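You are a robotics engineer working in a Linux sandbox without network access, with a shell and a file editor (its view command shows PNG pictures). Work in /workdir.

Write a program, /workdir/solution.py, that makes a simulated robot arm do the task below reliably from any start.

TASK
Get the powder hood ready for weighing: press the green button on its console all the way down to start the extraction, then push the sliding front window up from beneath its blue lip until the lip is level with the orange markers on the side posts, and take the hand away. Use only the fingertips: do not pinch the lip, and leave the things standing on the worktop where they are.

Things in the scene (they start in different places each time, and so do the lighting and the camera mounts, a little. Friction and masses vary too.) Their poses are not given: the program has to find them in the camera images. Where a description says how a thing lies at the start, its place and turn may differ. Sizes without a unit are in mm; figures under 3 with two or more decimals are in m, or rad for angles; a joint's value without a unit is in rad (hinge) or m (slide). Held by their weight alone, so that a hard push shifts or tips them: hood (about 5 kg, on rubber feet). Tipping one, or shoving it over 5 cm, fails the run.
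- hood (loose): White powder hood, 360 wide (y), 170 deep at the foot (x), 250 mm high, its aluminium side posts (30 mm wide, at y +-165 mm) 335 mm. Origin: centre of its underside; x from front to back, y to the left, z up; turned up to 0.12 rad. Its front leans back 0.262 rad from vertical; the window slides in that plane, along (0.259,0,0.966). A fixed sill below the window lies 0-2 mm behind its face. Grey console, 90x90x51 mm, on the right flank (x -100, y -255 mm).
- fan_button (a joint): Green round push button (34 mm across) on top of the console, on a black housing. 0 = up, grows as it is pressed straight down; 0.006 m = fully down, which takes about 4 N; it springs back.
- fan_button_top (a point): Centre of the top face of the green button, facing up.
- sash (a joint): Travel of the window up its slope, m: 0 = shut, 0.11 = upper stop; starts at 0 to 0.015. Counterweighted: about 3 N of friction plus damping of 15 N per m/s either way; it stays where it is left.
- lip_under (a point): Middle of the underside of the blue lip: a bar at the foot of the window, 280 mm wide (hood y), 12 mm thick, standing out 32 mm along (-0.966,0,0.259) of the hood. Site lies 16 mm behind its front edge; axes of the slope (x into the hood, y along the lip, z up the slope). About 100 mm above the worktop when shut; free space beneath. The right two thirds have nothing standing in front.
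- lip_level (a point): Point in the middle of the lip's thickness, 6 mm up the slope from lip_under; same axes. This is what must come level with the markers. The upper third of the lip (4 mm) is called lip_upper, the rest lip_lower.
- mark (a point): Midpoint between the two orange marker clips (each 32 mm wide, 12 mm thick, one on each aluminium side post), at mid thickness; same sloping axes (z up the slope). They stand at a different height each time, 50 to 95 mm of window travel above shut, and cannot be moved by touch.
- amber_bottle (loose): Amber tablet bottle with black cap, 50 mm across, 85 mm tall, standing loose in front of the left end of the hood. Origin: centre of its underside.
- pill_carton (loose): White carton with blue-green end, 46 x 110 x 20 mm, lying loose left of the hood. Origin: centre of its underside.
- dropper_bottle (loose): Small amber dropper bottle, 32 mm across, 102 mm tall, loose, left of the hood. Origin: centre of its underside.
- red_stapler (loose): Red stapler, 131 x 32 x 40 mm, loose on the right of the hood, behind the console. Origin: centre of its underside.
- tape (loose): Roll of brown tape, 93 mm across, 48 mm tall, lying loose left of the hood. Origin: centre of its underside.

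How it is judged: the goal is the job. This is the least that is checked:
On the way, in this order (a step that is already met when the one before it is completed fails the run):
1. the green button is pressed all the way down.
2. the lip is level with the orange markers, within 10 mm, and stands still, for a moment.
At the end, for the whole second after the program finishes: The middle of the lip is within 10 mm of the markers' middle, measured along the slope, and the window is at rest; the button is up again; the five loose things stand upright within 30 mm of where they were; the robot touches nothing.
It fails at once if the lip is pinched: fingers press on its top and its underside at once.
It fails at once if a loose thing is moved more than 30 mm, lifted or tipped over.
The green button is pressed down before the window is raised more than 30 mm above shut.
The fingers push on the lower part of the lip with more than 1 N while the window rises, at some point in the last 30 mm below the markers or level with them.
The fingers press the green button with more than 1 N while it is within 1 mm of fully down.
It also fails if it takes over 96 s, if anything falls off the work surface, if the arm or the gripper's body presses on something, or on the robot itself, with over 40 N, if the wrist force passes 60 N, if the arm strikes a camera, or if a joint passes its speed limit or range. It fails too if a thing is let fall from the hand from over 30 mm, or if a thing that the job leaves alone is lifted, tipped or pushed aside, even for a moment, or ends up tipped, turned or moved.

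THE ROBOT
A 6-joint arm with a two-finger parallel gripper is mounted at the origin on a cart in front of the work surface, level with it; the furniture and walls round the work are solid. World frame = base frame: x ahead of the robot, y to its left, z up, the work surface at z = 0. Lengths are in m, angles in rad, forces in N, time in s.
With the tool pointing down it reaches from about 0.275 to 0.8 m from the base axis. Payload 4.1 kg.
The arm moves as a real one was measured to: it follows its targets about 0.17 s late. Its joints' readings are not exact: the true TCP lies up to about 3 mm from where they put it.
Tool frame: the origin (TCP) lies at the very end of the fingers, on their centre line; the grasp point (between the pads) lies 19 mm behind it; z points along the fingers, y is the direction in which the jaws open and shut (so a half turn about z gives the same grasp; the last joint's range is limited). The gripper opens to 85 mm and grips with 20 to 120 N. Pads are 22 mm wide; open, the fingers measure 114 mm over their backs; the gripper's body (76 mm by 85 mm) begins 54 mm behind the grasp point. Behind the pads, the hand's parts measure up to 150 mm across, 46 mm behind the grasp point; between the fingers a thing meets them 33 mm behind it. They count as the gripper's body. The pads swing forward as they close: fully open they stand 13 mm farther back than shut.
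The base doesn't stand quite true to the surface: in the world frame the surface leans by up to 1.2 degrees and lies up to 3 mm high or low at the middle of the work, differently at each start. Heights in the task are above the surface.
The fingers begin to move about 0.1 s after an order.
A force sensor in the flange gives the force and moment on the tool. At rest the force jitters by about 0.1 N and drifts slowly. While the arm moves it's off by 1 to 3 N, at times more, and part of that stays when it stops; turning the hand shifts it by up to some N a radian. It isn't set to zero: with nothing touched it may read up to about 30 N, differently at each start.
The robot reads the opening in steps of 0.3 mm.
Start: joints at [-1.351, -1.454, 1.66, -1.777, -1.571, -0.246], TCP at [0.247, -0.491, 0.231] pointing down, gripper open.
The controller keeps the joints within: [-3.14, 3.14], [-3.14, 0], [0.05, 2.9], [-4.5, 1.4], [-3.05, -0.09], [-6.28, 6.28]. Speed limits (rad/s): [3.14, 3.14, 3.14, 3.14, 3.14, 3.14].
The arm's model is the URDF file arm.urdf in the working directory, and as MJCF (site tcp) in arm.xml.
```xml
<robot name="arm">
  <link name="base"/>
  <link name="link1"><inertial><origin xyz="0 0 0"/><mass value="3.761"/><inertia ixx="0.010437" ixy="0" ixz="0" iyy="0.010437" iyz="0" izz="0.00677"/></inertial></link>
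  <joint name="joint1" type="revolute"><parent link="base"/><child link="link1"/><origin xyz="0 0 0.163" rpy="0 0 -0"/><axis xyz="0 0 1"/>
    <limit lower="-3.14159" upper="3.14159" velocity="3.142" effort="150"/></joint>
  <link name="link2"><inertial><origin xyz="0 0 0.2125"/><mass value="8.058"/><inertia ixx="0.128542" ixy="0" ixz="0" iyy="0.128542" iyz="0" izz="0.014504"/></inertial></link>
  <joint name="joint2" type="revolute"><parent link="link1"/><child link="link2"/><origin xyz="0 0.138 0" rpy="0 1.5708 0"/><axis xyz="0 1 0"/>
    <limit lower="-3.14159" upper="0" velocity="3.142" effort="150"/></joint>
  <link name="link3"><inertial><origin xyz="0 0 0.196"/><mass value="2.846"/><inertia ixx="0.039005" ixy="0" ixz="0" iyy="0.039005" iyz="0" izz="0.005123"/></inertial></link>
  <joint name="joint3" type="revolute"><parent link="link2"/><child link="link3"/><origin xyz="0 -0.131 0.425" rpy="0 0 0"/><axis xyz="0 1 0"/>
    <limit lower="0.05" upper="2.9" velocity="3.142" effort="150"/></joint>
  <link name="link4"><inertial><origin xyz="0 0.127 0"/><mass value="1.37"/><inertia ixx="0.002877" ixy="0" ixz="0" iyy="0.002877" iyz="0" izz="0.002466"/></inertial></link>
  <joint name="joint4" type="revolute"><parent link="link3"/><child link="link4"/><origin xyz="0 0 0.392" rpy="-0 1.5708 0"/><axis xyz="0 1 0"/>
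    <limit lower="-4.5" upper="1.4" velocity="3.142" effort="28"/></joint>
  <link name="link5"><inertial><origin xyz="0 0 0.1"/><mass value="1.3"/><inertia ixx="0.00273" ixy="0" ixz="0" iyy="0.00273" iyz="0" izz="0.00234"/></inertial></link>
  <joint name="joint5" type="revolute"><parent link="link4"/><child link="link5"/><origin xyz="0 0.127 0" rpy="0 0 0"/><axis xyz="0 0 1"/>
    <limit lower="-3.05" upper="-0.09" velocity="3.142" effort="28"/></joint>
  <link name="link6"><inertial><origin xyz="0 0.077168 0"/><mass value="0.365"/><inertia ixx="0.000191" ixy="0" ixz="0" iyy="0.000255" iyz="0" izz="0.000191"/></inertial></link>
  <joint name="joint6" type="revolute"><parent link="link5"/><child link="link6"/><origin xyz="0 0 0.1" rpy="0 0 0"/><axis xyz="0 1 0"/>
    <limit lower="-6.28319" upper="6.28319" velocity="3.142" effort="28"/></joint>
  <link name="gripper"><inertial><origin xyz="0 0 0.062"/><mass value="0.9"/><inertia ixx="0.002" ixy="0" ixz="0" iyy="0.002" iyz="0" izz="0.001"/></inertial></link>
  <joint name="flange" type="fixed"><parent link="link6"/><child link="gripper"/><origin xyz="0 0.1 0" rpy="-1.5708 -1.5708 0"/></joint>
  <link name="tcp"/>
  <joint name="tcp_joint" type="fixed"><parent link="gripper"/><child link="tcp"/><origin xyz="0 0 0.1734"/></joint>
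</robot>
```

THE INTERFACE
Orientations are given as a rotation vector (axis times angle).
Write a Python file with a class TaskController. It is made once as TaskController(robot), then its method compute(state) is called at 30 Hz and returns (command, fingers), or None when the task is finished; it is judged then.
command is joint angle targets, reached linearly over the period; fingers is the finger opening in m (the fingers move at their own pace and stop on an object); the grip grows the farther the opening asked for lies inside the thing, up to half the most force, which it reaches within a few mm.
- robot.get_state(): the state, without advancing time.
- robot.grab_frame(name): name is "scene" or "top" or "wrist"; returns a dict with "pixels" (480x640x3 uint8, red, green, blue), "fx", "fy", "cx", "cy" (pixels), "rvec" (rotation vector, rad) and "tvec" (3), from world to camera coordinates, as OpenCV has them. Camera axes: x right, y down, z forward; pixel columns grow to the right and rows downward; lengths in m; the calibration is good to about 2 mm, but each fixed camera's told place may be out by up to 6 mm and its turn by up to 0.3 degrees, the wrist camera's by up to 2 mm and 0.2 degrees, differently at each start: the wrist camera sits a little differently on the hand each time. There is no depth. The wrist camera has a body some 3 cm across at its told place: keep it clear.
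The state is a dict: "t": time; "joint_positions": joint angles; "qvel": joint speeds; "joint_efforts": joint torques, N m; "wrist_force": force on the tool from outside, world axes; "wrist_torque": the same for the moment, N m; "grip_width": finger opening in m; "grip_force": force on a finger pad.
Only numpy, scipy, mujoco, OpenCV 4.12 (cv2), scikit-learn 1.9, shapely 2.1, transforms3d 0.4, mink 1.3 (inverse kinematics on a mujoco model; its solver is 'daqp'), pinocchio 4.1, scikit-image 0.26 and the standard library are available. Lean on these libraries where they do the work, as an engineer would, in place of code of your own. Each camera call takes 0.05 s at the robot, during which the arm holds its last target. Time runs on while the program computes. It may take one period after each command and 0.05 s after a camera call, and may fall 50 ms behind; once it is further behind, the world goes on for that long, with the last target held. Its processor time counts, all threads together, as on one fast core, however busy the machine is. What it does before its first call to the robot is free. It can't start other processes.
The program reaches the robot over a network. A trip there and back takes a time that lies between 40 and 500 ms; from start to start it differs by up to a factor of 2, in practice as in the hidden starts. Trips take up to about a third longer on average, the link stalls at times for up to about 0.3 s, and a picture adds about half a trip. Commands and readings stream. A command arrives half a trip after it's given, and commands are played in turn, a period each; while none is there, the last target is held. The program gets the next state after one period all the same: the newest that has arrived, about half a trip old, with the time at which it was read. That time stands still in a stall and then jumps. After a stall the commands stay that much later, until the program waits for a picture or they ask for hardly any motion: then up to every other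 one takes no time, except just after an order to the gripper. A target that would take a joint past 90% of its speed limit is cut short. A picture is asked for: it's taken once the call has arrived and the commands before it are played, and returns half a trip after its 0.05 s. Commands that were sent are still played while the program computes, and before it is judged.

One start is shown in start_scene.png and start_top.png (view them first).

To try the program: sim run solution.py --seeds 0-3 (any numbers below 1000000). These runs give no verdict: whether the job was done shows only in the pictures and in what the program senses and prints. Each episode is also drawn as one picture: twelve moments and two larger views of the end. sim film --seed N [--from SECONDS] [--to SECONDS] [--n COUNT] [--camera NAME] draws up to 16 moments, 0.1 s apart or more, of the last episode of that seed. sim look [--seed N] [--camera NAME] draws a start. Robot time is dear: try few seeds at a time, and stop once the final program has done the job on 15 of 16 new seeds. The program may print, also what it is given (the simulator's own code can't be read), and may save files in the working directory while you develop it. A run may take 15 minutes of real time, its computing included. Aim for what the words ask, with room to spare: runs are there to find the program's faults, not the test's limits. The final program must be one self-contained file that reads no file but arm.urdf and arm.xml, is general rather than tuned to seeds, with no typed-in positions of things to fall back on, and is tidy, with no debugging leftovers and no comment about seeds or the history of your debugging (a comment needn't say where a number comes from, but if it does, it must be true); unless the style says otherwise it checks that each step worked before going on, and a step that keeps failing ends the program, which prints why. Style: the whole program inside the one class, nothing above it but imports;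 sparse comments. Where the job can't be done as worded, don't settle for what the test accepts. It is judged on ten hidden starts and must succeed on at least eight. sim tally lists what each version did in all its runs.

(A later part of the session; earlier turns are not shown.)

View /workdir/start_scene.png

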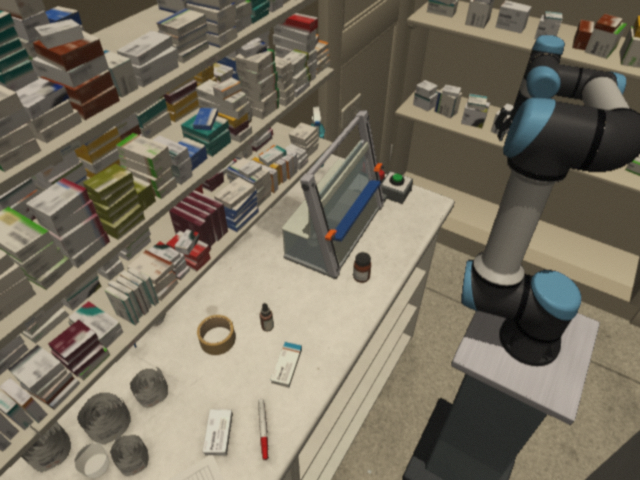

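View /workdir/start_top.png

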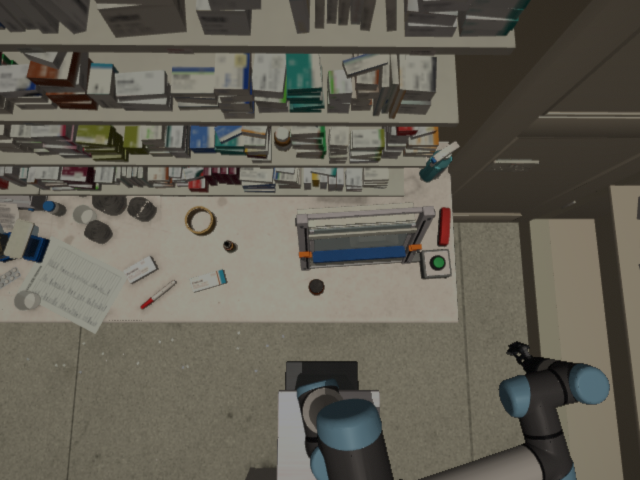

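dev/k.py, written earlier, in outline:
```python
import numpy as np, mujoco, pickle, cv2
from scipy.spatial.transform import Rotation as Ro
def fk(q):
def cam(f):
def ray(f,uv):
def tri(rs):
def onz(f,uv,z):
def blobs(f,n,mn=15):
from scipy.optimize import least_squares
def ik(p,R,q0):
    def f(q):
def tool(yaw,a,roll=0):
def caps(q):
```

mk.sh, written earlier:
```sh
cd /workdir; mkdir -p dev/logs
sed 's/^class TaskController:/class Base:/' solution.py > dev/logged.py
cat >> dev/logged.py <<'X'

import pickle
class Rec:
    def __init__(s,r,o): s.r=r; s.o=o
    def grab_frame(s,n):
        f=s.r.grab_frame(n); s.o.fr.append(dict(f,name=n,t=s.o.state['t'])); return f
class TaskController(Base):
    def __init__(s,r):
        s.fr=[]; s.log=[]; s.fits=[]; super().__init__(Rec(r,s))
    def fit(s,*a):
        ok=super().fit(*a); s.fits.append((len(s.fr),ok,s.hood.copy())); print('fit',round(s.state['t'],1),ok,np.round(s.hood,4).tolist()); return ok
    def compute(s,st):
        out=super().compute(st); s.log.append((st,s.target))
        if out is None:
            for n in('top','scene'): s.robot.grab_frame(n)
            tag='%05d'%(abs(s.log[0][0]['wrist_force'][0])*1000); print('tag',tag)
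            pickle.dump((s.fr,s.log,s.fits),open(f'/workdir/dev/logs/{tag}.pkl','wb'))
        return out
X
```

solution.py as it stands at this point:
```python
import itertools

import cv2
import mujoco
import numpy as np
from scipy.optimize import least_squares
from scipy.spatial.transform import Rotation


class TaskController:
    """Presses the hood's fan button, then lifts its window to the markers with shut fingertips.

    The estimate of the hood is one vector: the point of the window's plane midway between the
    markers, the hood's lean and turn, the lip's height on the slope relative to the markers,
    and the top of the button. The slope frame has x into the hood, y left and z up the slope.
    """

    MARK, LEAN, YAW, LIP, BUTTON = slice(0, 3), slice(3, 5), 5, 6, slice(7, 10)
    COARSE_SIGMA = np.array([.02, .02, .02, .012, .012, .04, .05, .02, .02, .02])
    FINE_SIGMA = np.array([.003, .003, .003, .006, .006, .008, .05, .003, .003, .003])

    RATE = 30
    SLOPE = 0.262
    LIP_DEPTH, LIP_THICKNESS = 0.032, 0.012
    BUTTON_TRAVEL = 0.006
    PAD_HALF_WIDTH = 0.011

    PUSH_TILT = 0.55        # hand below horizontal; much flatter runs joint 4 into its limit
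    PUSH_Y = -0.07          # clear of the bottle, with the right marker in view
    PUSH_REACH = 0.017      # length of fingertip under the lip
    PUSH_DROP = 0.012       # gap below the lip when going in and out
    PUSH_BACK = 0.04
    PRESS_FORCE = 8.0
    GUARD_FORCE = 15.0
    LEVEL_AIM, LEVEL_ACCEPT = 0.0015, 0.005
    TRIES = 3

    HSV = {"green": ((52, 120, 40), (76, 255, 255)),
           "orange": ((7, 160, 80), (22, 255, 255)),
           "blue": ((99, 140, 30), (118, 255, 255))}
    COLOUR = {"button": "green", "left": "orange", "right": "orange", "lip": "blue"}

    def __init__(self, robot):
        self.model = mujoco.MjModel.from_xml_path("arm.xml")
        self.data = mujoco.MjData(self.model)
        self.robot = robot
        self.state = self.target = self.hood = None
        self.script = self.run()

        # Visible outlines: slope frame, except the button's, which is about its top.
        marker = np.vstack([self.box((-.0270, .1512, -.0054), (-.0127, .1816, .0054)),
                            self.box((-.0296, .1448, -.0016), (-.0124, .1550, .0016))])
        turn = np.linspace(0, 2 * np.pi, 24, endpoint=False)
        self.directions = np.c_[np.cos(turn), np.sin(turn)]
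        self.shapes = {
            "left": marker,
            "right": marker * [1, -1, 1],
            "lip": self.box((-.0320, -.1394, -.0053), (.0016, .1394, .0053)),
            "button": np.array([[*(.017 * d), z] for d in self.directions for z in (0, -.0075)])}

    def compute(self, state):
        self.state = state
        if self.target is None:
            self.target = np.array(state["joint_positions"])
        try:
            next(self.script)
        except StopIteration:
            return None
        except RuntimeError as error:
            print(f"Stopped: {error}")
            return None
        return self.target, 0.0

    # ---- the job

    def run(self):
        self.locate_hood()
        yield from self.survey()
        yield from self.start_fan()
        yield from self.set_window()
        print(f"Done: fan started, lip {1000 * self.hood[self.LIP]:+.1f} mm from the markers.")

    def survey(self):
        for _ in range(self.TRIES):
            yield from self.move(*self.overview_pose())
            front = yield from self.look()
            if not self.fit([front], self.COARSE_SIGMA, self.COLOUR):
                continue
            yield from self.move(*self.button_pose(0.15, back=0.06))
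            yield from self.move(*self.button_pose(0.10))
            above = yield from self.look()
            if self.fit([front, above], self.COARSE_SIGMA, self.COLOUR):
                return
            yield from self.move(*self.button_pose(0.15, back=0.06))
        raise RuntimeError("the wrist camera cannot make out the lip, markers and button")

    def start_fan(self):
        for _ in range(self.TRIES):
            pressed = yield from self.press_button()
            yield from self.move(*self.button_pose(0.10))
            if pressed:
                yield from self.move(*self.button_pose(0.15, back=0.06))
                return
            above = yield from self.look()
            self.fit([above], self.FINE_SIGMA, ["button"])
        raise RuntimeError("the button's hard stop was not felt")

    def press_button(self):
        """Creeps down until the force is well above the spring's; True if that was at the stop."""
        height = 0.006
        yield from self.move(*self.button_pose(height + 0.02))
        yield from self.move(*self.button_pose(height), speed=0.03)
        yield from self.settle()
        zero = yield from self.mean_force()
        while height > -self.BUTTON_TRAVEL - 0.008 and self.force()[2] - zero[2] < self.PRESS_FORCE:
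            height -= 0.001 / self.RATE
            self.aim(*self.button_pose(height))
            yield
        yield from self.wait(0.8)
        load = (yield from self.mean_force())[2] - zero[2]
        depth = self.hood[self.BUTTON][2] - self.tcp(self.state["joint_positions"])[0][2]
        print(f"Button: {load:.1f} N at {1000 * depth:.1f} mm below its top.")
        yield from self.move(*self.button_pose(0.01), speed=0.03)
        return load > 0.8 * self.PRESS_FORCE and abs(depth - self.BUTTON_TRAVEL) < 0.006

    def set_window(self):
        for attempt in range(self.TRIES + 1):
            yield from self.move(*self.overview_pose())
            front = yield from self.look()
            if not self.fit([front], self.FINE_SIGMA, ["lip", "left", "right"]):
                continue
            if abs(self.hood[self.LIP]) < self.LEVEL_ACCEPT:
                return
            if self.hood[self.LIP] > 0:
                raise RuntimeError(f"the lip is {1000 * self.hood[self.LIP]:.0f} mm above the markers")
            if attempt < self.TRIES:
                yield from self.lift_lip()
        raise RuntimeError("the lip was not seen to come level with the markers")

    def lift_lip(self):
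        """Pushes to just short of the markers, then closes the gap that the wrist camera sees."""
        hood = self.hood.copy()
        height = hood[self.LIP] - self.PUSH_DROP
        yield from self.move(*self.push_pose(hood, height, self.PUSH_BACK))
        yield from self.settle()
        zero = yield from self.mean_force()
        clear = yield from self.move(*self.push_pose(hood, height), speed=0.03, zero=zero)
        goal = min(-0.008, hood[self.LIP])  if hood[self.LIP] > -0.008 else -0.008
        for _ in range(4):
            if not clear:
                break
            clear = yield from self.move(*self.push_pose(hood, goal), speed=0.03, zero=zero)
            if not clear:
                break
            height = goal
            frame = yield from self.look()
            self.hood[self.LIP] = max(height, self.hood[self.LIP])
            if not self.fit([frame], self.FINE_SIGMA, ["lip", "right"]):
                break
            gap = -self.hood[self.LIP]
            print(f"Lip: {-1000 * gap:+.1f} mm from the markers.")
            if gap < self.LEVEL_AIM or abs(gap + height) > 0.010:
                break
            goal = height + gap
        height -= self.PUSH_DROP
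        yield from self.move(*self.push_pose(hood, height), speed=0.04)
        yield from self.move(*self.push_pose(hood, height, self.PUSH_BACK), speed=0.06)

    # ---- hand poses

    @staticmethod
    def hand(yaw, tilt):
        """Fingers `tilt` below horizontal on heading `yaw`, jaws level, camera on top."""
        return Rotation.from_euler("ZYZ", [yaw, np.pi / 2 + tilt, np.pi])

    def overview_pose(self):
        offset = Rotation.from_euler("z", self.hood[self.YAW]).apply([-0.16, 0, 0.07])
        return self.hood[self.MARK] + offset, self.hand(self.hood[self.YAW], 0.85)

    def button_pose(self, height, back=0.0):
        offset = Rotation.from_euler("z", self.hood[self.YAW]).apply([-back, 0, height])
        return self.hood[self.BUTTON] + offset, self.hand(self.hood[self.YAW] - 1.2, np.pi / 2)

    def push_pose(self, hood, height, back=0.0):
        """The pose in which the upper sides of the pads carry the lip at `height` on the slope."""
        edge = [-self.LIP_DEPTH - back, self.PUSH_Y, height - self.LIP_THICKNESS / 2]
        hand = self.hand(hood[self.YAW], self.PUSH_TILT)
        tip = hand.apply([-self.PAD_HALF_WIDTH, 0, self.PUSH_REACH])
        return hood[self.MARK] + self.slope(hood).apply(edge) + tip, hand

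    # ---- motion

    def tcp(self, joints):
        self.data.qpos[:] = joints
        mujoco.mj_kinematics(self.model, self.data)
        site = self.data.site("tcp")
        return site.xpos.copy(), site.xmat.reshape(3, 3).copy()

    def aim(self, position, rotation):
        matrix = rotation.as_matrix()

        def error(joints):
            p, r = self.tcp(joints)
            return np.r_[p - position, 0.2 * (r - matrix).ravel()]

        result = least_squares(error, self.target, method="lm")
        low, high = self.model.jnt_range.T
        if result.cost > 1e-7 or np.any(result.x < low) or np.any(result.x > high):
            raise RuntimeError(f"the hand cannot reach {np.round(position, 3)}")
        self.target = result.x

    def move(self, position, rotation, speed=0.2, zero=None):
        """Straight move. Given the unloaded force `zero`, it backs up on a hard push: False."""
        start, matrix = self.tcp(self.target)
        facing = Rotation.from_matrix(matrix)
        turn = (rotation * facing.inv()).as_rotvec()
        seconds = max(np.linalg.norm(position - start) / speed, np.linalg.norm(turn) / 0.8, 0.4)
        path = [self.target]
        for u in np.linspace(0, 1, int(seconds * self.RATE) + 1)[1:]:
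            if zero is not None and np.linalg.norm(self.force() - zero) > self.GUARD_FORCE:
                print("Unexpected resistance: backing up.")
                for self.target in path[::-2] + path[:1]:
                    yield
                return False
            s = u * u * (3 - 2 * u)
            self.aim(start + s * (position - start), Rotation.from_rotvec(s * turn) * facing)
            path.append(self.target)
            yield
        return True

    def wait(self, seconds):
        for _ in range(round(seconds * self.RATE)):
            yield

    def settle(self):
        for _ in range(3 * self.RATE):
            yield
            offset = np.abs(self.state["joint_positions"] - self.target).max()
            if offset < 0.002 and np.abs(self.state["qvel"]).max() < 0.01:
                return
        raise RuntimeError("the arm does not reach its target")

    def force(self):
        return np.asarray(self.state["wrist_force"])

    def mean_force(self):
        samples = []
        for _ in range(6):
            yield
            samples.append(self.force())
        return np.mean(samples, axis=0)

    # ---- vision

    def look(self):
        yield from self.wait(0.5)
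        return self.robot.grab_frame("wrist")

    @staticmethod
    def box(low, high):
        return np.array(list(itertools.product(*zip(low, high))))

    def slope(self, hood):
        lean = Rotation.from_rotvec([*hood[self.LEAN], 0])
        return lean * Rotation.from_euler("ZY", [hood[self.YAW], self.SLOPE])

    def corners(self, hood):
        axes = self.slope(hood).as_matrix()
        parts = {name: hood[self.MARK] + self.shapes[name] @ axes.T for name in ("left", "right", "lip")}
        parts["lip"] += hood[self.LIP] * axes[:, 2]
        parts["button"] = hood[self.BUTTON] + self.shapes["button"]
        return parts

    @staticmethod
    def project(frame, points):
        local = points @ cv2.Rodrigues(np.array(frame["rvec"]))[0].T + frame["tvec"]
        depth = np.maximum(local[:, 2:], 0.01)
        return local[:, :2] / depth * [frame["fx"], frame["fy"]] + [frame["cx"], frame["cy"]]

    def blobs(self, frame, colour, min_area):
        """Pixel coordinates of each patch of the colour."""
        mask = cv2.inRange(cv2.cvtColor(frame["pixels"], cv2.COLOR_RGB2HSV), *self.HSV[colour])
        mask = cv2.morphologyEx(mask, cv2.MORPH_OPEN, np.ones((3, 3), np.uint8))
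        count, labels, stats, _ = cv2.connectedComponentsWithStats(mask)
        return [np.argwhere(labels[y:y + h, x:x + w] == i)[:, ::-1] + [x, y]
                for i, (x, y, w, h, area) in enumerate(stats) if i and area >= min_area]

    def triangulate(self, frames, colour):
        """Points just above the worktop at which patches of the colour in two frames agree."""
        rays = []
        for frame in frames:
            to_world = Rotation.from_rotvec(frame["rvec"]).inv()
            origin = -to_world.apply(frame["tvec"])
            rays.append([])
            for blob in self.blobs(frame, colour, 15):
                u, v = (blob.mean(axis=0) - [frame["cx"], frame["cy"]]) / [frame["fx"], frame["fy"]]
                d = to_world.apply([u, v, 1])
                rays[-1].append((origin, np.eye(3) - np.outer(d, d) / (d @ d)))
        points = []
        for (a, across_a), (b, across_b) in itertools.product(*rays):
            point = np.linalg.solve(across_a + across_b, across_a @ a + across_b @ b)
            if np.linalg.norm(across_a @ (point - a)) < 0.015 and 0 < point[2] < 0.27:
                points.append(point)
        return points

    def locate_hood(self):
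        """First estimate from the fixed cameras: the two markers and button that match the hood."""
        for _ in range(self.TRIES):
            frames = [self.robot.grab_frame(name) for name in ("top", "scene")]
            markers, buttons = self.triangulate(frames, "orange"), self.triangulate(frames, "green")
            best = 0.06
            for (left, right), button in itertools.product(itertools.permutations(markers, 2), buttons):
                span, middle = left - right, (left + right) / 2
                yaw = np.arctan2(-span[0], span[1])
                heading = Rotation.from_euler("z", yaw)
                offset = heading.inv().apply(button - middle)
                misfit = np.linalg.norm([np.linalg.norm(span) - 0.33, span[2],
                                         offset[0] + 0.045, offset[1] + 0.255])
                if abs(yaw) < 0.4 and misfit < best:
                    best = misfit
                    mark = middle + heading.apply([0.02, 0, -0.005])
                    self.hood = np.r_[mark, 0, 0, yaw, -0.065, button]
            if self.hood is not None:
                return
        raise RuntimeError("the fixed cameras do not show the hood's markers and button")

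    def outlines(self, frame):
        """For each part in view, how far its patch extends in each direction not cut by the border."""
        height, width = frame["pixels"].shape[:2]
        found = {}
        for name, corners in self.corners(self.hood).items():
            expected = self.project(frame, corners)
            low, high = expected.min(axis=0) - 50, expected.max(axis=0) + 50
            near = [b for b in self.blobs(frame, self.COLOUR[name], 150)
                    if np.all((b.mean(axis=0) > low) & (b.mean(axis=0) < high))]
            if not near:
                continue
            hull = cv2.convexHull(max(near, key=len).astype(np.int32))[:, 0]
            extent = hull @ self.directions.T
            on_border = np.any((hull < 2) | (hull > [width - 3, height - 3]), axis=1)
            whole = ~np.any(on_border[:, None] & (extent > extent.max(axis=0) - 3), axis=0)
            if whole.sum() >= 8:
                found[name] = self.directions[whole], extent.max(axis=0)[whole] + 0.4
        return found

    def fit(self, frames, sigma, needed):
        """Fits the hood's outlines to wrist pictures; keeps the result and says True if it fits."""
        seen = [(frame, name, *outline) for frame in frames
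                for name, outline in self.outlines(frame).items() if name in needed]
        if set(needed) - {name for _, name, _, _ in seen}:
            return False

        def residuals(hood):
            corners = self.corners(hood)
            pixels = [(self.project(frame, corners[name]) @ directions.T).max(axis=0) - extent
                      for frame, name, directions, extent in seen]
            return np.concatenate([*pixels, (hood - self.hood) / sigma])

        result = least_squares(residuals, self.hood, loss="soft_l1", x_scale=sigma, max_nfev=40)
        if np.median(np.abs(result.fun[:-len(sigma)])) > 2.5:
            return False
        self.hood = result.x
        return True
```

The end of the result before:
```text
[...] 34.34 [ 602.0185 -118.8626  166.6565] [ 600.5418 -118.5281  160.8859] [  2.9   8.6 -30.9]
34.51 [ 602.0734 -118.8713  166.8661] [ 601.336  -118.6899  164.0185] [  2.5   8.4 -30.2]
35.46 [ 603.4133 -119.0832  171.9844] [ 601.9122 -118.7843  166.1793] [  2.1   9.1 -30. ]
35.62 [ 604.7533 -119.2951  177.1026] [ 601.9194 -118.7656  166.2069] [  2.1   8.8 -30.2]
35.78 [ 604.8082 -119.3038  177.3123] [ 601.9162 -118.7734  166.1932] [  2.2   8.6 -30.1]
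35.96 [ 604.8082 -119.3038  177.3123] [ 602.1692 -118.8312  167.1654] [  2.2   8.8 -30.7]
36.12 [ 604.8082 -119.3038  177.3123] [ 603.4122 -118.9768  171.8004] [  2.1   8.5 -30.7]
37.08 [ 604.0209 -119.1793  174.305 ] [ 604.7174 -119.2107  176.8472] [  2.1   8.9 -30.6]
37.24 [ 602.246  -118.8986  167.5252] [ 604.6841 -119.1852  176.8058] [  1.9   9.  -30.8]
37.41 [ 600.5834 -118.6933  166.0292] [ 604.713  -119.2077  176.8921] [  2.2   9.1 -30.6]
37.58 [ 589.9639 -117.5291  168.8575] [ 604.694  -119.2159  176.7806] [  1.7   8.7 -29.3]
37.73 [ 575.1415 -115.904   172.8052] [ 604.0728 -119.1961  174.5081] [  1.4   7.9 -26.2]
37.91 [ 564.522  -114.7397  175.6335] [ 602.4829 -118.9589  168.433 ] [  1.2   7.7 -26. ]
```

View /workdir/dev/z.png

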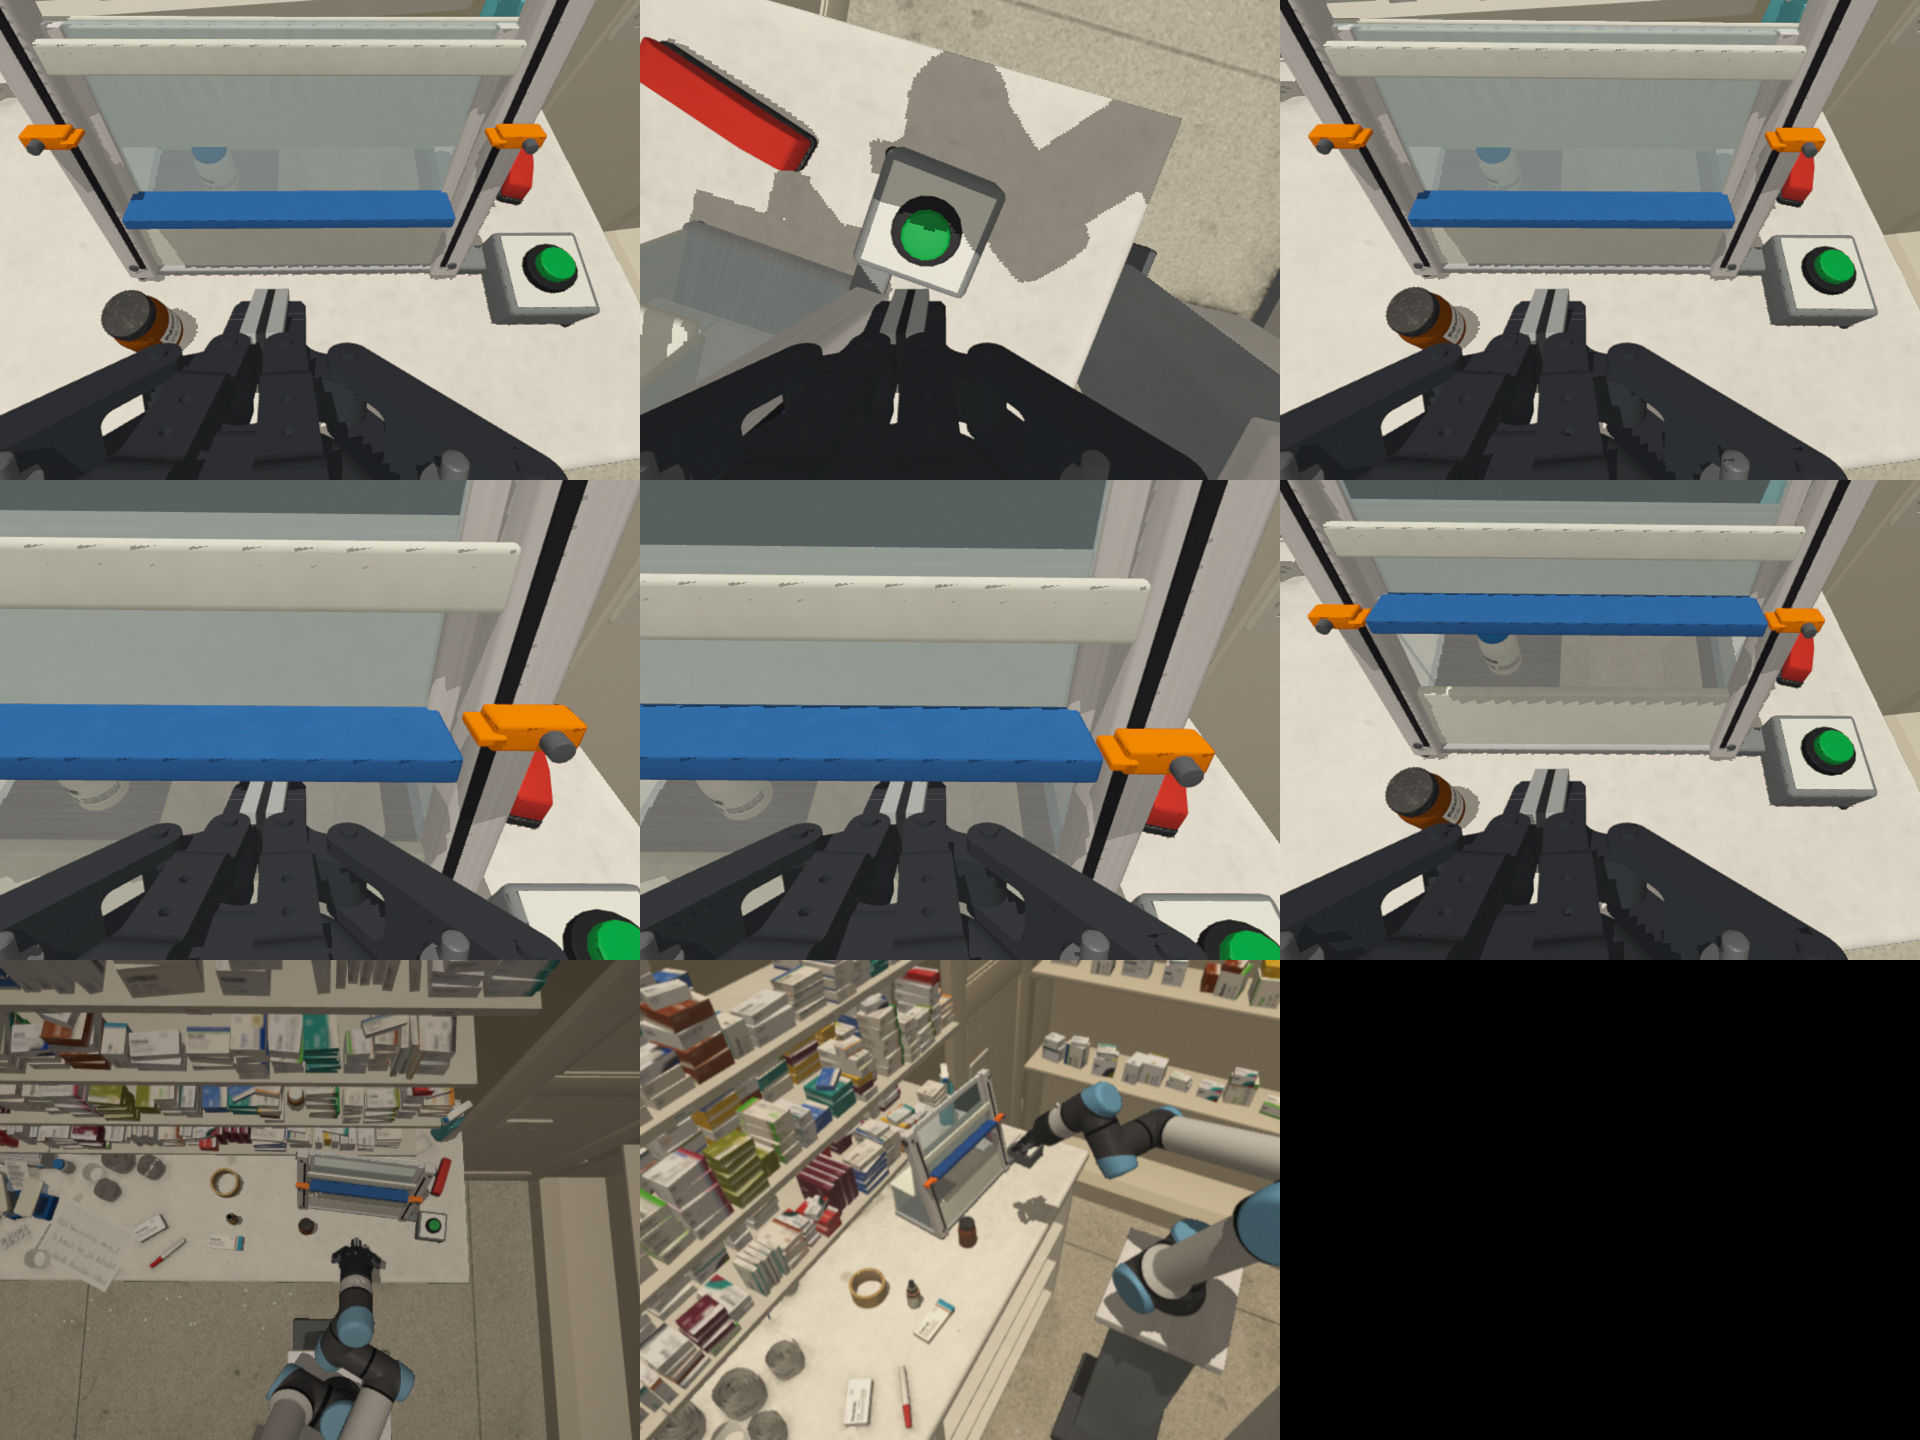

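```bash
cd /workdir/dev; cat > ov.py <<'E'
from k import *
for tilt,off in ((.85,(-.16,0,.07)),(1.05,(-.14,0,.07)),(1.15,(-.13,0,.07)),(1.25,(-.115,0,.07)),(1.15,(-.13,-.01,.05))):
    w=[]
    for x in (.56,.66):
      for y in (-.07,.07):
        for yaw in (-.12,.12):
          for z in (.155,.2):
            H=Ro.from_rotvec([0,0,yaw]); m_=np.array([x,y,z]); p=m_+H.apply(off); R=tool(yaw,tilt)
            q,e=ik(p,R,[-.5,-1.8,2.3,-2.7,-1.3,0]); fk(q); el=D.xpos[3].copy()
            Rc=R@np.array([[0,-.9605,-.2781],[1,0,0],[0,-.2781,.9605]]); c=p+R@[.07,.018,-.143]
            uv=[]
            for P in ((-.025,.183,.01),(-.025,-.183,.01),(-.058,0,.098-z),(-.0+(.1-z)*.27-.07+.025,-.272,.07-z)):
                l=Rc.T@(m_+H.apply(P)-c); uv+=list(l[:2]/l[2]*379+[314,238])
            w.append(np.r_[e,el[0],q[1],clear(q)[0],uv])
    w=np.array(w); print(tilt,off,'\n',w.min(0).round(2),'\n',w.max(0).round(2))
fr,log,fits=pickle.load(open('logs/06167.pkl','rb'))
h=cv2.cvtColor(fr[7]['pixels'],cv2.COLOR_RGB2HSV); print('cap',h[158,212],h[160,208],'lip',h[130,200],h[150,200],'bottle',h[325,160],h[330,165])
print(min((fk(q),D.xpos[3][0])[1] for s,q in log))
E
python ov.py
```

```text
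0.85 (-0.16, 0, 0.07) 
 [  0.    -0.25  -2.32   0.1   30.28 140.28 546.91 140.28 292.35 224.91 570.54 241.  ] 
 [  0.    -0.08  -1.79   0.14  30.28 140.28 546.91 140.28 294.83 246.77 597.4  271.14]
1.05 (-0.14, 0, 0.07) 
 [  0.    -0.2   -2.12   0.1   -0.36 128.43 572.06 128.43 291.23 209.99 576.15 222.07] 
 [  0.    -0.06  -1.72   0.13  -0.36 128.43 572.06 128.43 294.13 225.32 608.95 247.02]
1.15 (-0.13, 0, 0.07) 
 [  0.    -0.18  -2.02   0.11 -16.09 125.99 584.97 125.99 290.68 204.   579.26 213.68] 
 [  0.    -0.04  -1.67   0.13 -16.09 125.99 584.97 125.99 293.76 215.5  614.8  235.63]
1.25 (-0.115, 0, 0.07) 
 [  0.    -0.14  -1.92   0.11 -31.83 134.55 597.89 134.55 290.14 205.47 582.65 211.91] 
 [  0.    -0.01  -1.6    0.12 -31.83 134.55 597.89 134.55 293.38 211.9  620.73 229.85]
1.15 (-0.13, -0.01, 0.05) 
 [  0.    -0.17  -2.01   0.11 -65.05 110.5  592.45 110.5  275.09 197.68 583.52 208.58] 
 [  0.    -0.03  -1.66   0.13 -65.05 110.5  592.45 110.5  280.56 210.79 622.02 232.43]
cap [103 190 102] [103 193 102] lip [105 182 161] [106 181 111] bottle [ 14 252  77] [ 13 241  73]
-0.14985304865215254
```

```bash
cd /workdir; python - <<'E'
s=open('solution.py').read()
def rep(a,b):
    global s
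    assert s.count(a)==1,a
    s=s.replace(a,b)
def between(a,b,new):
    global s
    i=s.index(a); j=s.index(b,i); s=s[:i]+new+s[j:]
rep("from scipy.optimize","from scipy.interpolate import CubicSpline\nfrom scipy.optimize")
rep("PUSH_REACH = 0.017 ","PUSH_REACH = 0.019 ")
rep("    PRESS_FORCE = 8.0\n","    PUSH_SHORT = 0.008      # the first push stops this far below the markers\n    PRESS_SPEED = 0.001     # slow, as the force reading is late and the stop is stiff\n    PRESS_FORCE = 9.0\n")
rep("""            front = yield from self.look()
            if not self.fit([front], self.COARSE_SIGMA, self.COLOUR):""","""            front = yield from self.look("lip", "left", "right", "button")
            if not self.fit([front], self.COARSE_SIGMA):""")
rep("""            above = yield from self.look()
            if self.fit([front, above], self.COARSE_SIGMA, self.COLOUR):""","""            above = yield from self.look("button")
            if self.fit([front, above], self.COARSE_SIGMA):""")
rep("""            above = yield from self.look()
            self.fit([above], self.FINE_SIGMA, ["button"])""","""            above = yield from self.look("button")
            self.fit([above], self.FINE_SIGMA)""")
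rep("""            height -= 0.001 / self.RATE
            self.aim(*self.button_pose(height))""","""            height -= self.PRESS_SPEED / self.RATE
            self.target = self.solve(*self.button_pose(height), self.target)""")
rep("0.8 * self.PRESS_FORCE","0.9 * self.PRESS_FORCE")
rep("""            front = yield from self.look()
            if not self.fit([front], self.FINE_SIGMA, ["lip", "left", "right"]):""","""            front = yield from self.look("lip", "left", "right")
            if not self.fit([front], self.FINE_SIGMA):""")
between("        clear = yield from self.move(*self.push_pose(hood, height), speed","        height -= self.PUSH_DROP\n",'''        if not (yield from self.move(*self.push_pose(hood, height), speed=0.03, zero=zero)):
            return
        goal = -self.PUSH_SHORT
        for _ in range(4):
            if not (yield from self.move(*self.push_pose(hood, goal), speed=0.03, zero=zero)):
                break
            height = goal
            close = yield from self.look("lip", "right")
            if not self.fit([close], self.FINE_SIGMA):
                break
            lip = self.hood[self.LIP]
            print(f"Lip: {1000 * lip:+.1f} mm from the markers.")
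            carried = abs(lip - height) < 0.012
            if lip > -self.LEVEL_AIM or not carried:
                break
            goal = height - lip
''')
rep("[-0.16, 0, 0.07]","[-0.15, 0.01, 0.09]"); rep("self.YAW], 0.85)","self.YAW], 1.05)")
rep("def aim(self, position, rotation):","def solve(self, position, rotation, guess):")
rep("least_squares(error, self.target, method","least_squares(error, guess, method")
rep("        self.target = result.x\n","        return result.x\n")
between("        seconds = max(","    def wait(",'''        fractions = np.linspace(0, 1, 9)
        knots = [self.target]
        for s in fractions[1:]:
            knots.append(self.solve(start + s * (position - start),
                                    Rotation.from_rotvec(s * turn) * facing, knots[-1]))
        joint_travel = np.abs(np.diff(knots, axis=0)).max(axis=1).sum()
        seconds = max(np.linalg.norm(position - start) / speed, joint_travel / self.JOINT_SPEED, 0.4)
        u = np.linspace(0, 1, int(seconds * self.RATE) + 1)
        path = CubicSpline(fractions, knots)(u * u * (3 - 2 * u))
        for step, joints in enumerate(path):
            if zero is not None and np.linalg.norm(self.force() - zero) > self.GUARD_FORCE:
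                print("Unexpected resistance: backing up.")
                yield from self.move(start, facing, speed=0.1)
                return False
            self.target = joints
            yield
        return True

'''.replace("for step, joints in enumerate(path)","for joints in path"))
rep("    RATE = 30\n","    RATE = 30\n    JOINT_SPEED = 0.8\n")
between("    def look(self):","    @staticmethod\n    def box",'''    def look(self, *parts):
        yield from self.wait(0.5)
        return self.robot.grab_frame("wrist"), parts

''')
between("    def outlines(self","        def residuals(",'''    def outline(self, frame, part):
        """How far the part's patch extends in each direction that the border does not cut off."""
        patches = self.blobs(frame, self.COLOUR[part], 150)
        if part != "lip":
            expected = self.project(frame, self.corners(self.hood)[part]).mean(axis=0)
            patches = [p for p in patches if np.linalg.norm(p.mean(axis=0) - expected) < 80]
        if not patches:
            return None
        hull = cv2.convexHull(max(patches, key=len).astype(np.int32))[:, 0]
        extent = hull @ self.directions.T
        height, width = frame["pixels"].shape[:2]
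        on_border = np.any((hull < 2) | (hull > [width - 3, height - 3]), axis=1)
        whole = ~np.any(on_border[:, None] & (extent > extent.max(axis=0) - 3), axis=0)
        if whole.sum() < 8:
            return None
        return self.directions[whole], extent.max(axis=0)[whole] + 0.4

    def fit(self, views, sigma):
        """Fits the hood's outlines to wrist pictures; keeps the result and says True if it fits."""
        seen = [(frame, part, self.outline(frame, part)) for frame, parts in views for part in parts]
        if any(outline is None for _, _, outline in seen):
            return False

''')
rep("corners[name]) @ directions.T","corners[part]) @ directions.T")
rep("for frame, name, directions, extent in seen]","for frame, part, (directions, extent) in seen]")
open('solution.py','w').write(s)
E
sh dev/mk.sh; sim run dev/logged.py --seeds 1-4
```

```text
seed 1: ran (23.64 s)
  peaks (forces smoothed over 0.04 s; joint_speed as a share of its limit): {'wrist_N': 1.5, 'joint_speed': 0.26}
  printed:
    fit 4.4 True [0.6351, 0.0364, 0.1688, 0.015, -0.0325, 0.1155, -0.0695, 0.6191, -0.2654, 0.0155]
    fit 7.6 False [0.6351, 0.0364, 0.1688, 0.015, -0.0325, 0.1155, -0.0695, 0.6191, -0.2654, 0.0155]
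    fit 10.7 True [0.6345, 0.0321, 0.1734, 0.0884, -0.1126, 0.145, -0.0779, 0.6199, -0.265, 0.0143]
    fit 13.9 False [0.6345, 0.0321, 0.1734, 0.0884, -0.1126, 0.145, -0.0779, 0.6199, -0.265, 0.0143]
    fit 17.0 True [0.6351, 0.0301, 0.1737, 0.113, -0.119, 0.1535, -0.0788, 0.6191, -0.2624, 0.0152]
    fit 20.1 False [0.6351, 0.0301, 0.1737, 0.113, -0.119, 0.1535, -0.0788, 0.6191, -0.2624, 0.0152]
    Stopped: the wrist camera cannot make out the lip, markers and button
    tag 01760
seed 2: ran (42.84 s)
  peaks (forces smoothed over 0.04 s; joint_speed as a share of its limit): {'wrist_N': 16.36, 'joint_speed': 0.42}
  printed:
    fit 4.3 True [0.5908, 0.0409, 0.1805, 0.0112, -0.001, -0.1004, -0.0739, 0.4997, -0.2034, 0.0683]
    fit 7.1 True [0.5907, 0.0408, 0.1805, 0.0123, -0.0012, -0.0998, -0.0739, 0.5004, -0.2029, 0.0688]
    Button: 14.6 N at 5.6 mm below its top.
    fit 26.2 True [0.5908, 0.0408, 0.1805, 0.0125, -0.0026, -0.0993, -0.074, 0.5004, -0.2029, 0.0688]
    fit 34.5 True [0.5919, 0.0411, 0.1799, 0.0111, -0.0008, -0.0981, -0.0115, 0.5004, -0.2029, 0.0688]
    Lip: -11.5 mm from the markers.
    fit 35.9 True [0.5922, 0.0409, 0.1793, 0.0111, 0.0008, -0.0991, 0.0002, 0.5004, -0.2029, 0.0688]
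    Lip: +0.2 mm from the markers.
    fit 39.9 True [0.5908, 0.0408, 0.1803, 0.0118, 0.0025, -0.1, 0.0002, 0.5004, -0.2029, 0.0688]
    Done: fan started, lip +0.2 mm from the markers.
    tag 00461
seed 3: ran (41.23 s)
  peaks (forces smoothed over 0.04 s; joint_speed as a share of its limit): {'wrist_N': 14.44, 'joint_speed': 0.41}
  printed:
    fit 4.0 True [0.6374, -0.0315, 0.1681, 0.0064, -0.016, 0.0214, -0.0679, 0.5806, -0.2844, 0.0714]
    fit 6.8 True [0.6374, -0.0316, 0.1682, 0.0074, -0.0187, 0.0219, -0.0681, 0.5818, -0.2863, 0.0686]
    Button: 13.4 N at 4.9 mm below its top.
    fit 25.3 True [0.6373, -0.0317, 0.1681, 0.0081, -0.0182, 0.0226, -0.068, 0.5818, -0.2863, 0.0686]
    fit 33.0 True [0.6368, -0.0314, 0.1692, 0.0062, -0.0149, 0.0221, -0.0097, 0.5818, -0.2863, 0.0686]
    Lip: -9.7 mm from the markers.
    fit 34.4 True [0.637, -0.0315, 0.1689, 0.0055, -0.0132, 0.0215, -0.0001, 0.5818, -0.2863, 0.0686]
    Lip: -0.1 mm from the markers.
    fit 38.2 True [0.6372, -0.0316, 0.168, 0.0048, -0.0124, 0.0208, -0.0, 0.5818, -0.2863, 0.0686]
    Done: fan started, lip -0.0 mm from the markers.
    tag 05592
seed 4: ran (41.06 s)
  peaks (forces smoothed over 0.04 s; joint_speed as a share of its limit): {'wrist_N': 16.46, 'joint_speed': 0.41}
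  printed:
    fit 4.6 True [0.6011, 0.0603, 0.1642, 0.0093, 0.0004, 0.1164, -0.0539, 0.5804, -0.2251, 0.0411]
    fit 7.7 True [0.6012, 0.0602, 0.1642, 0.0111, 0.0004, 0.1174, -0.054, 0.5659, -0.1999, 0.0752]
    Button: 14.7 N at 3.0 mm below its top.
    fit 24.5 True [0.6013, 0.0605, 0.164, 0.0078, 0.0032, 0.1151, -0.0538, 0.5659, -0.1999, 0.0752]
    fit 32.0 True [0.6019, 0.0611, 0.1658, 0.0051, 0.005, 0.1133, -0.0111, 0.5659, -0.1999, 0.0752]
    Lip: -11.1 mm from the markers.
    fit 33.6 True [0.602, 0.0612, 0.1658, 0.0032, 0.0088, 0.1101, 0.0001, 0.5659, -0.1999, 0.0752]
    Lip: +0.1 mm from the markers.
    fit 37.6 True [0.6012, 0.061, 0.164, 0.0023, 0.012, 0.1129, -0.0002, 0.5659, -0.1999, 0.0752]
    Done: fan started, lip -0.2 mm from the markers.
    tag 13936
seed 1 drawn, picture: /workdir/pics/film_9_1.png
seed 2 drawn, picture: /workdir/pics/film_9_2.png
seed 3 drawn, picture: /workdir/pics/film_9_3.png
seed 4 drawn, picture: /workdir/pics/film_9_4.png
4 run
```

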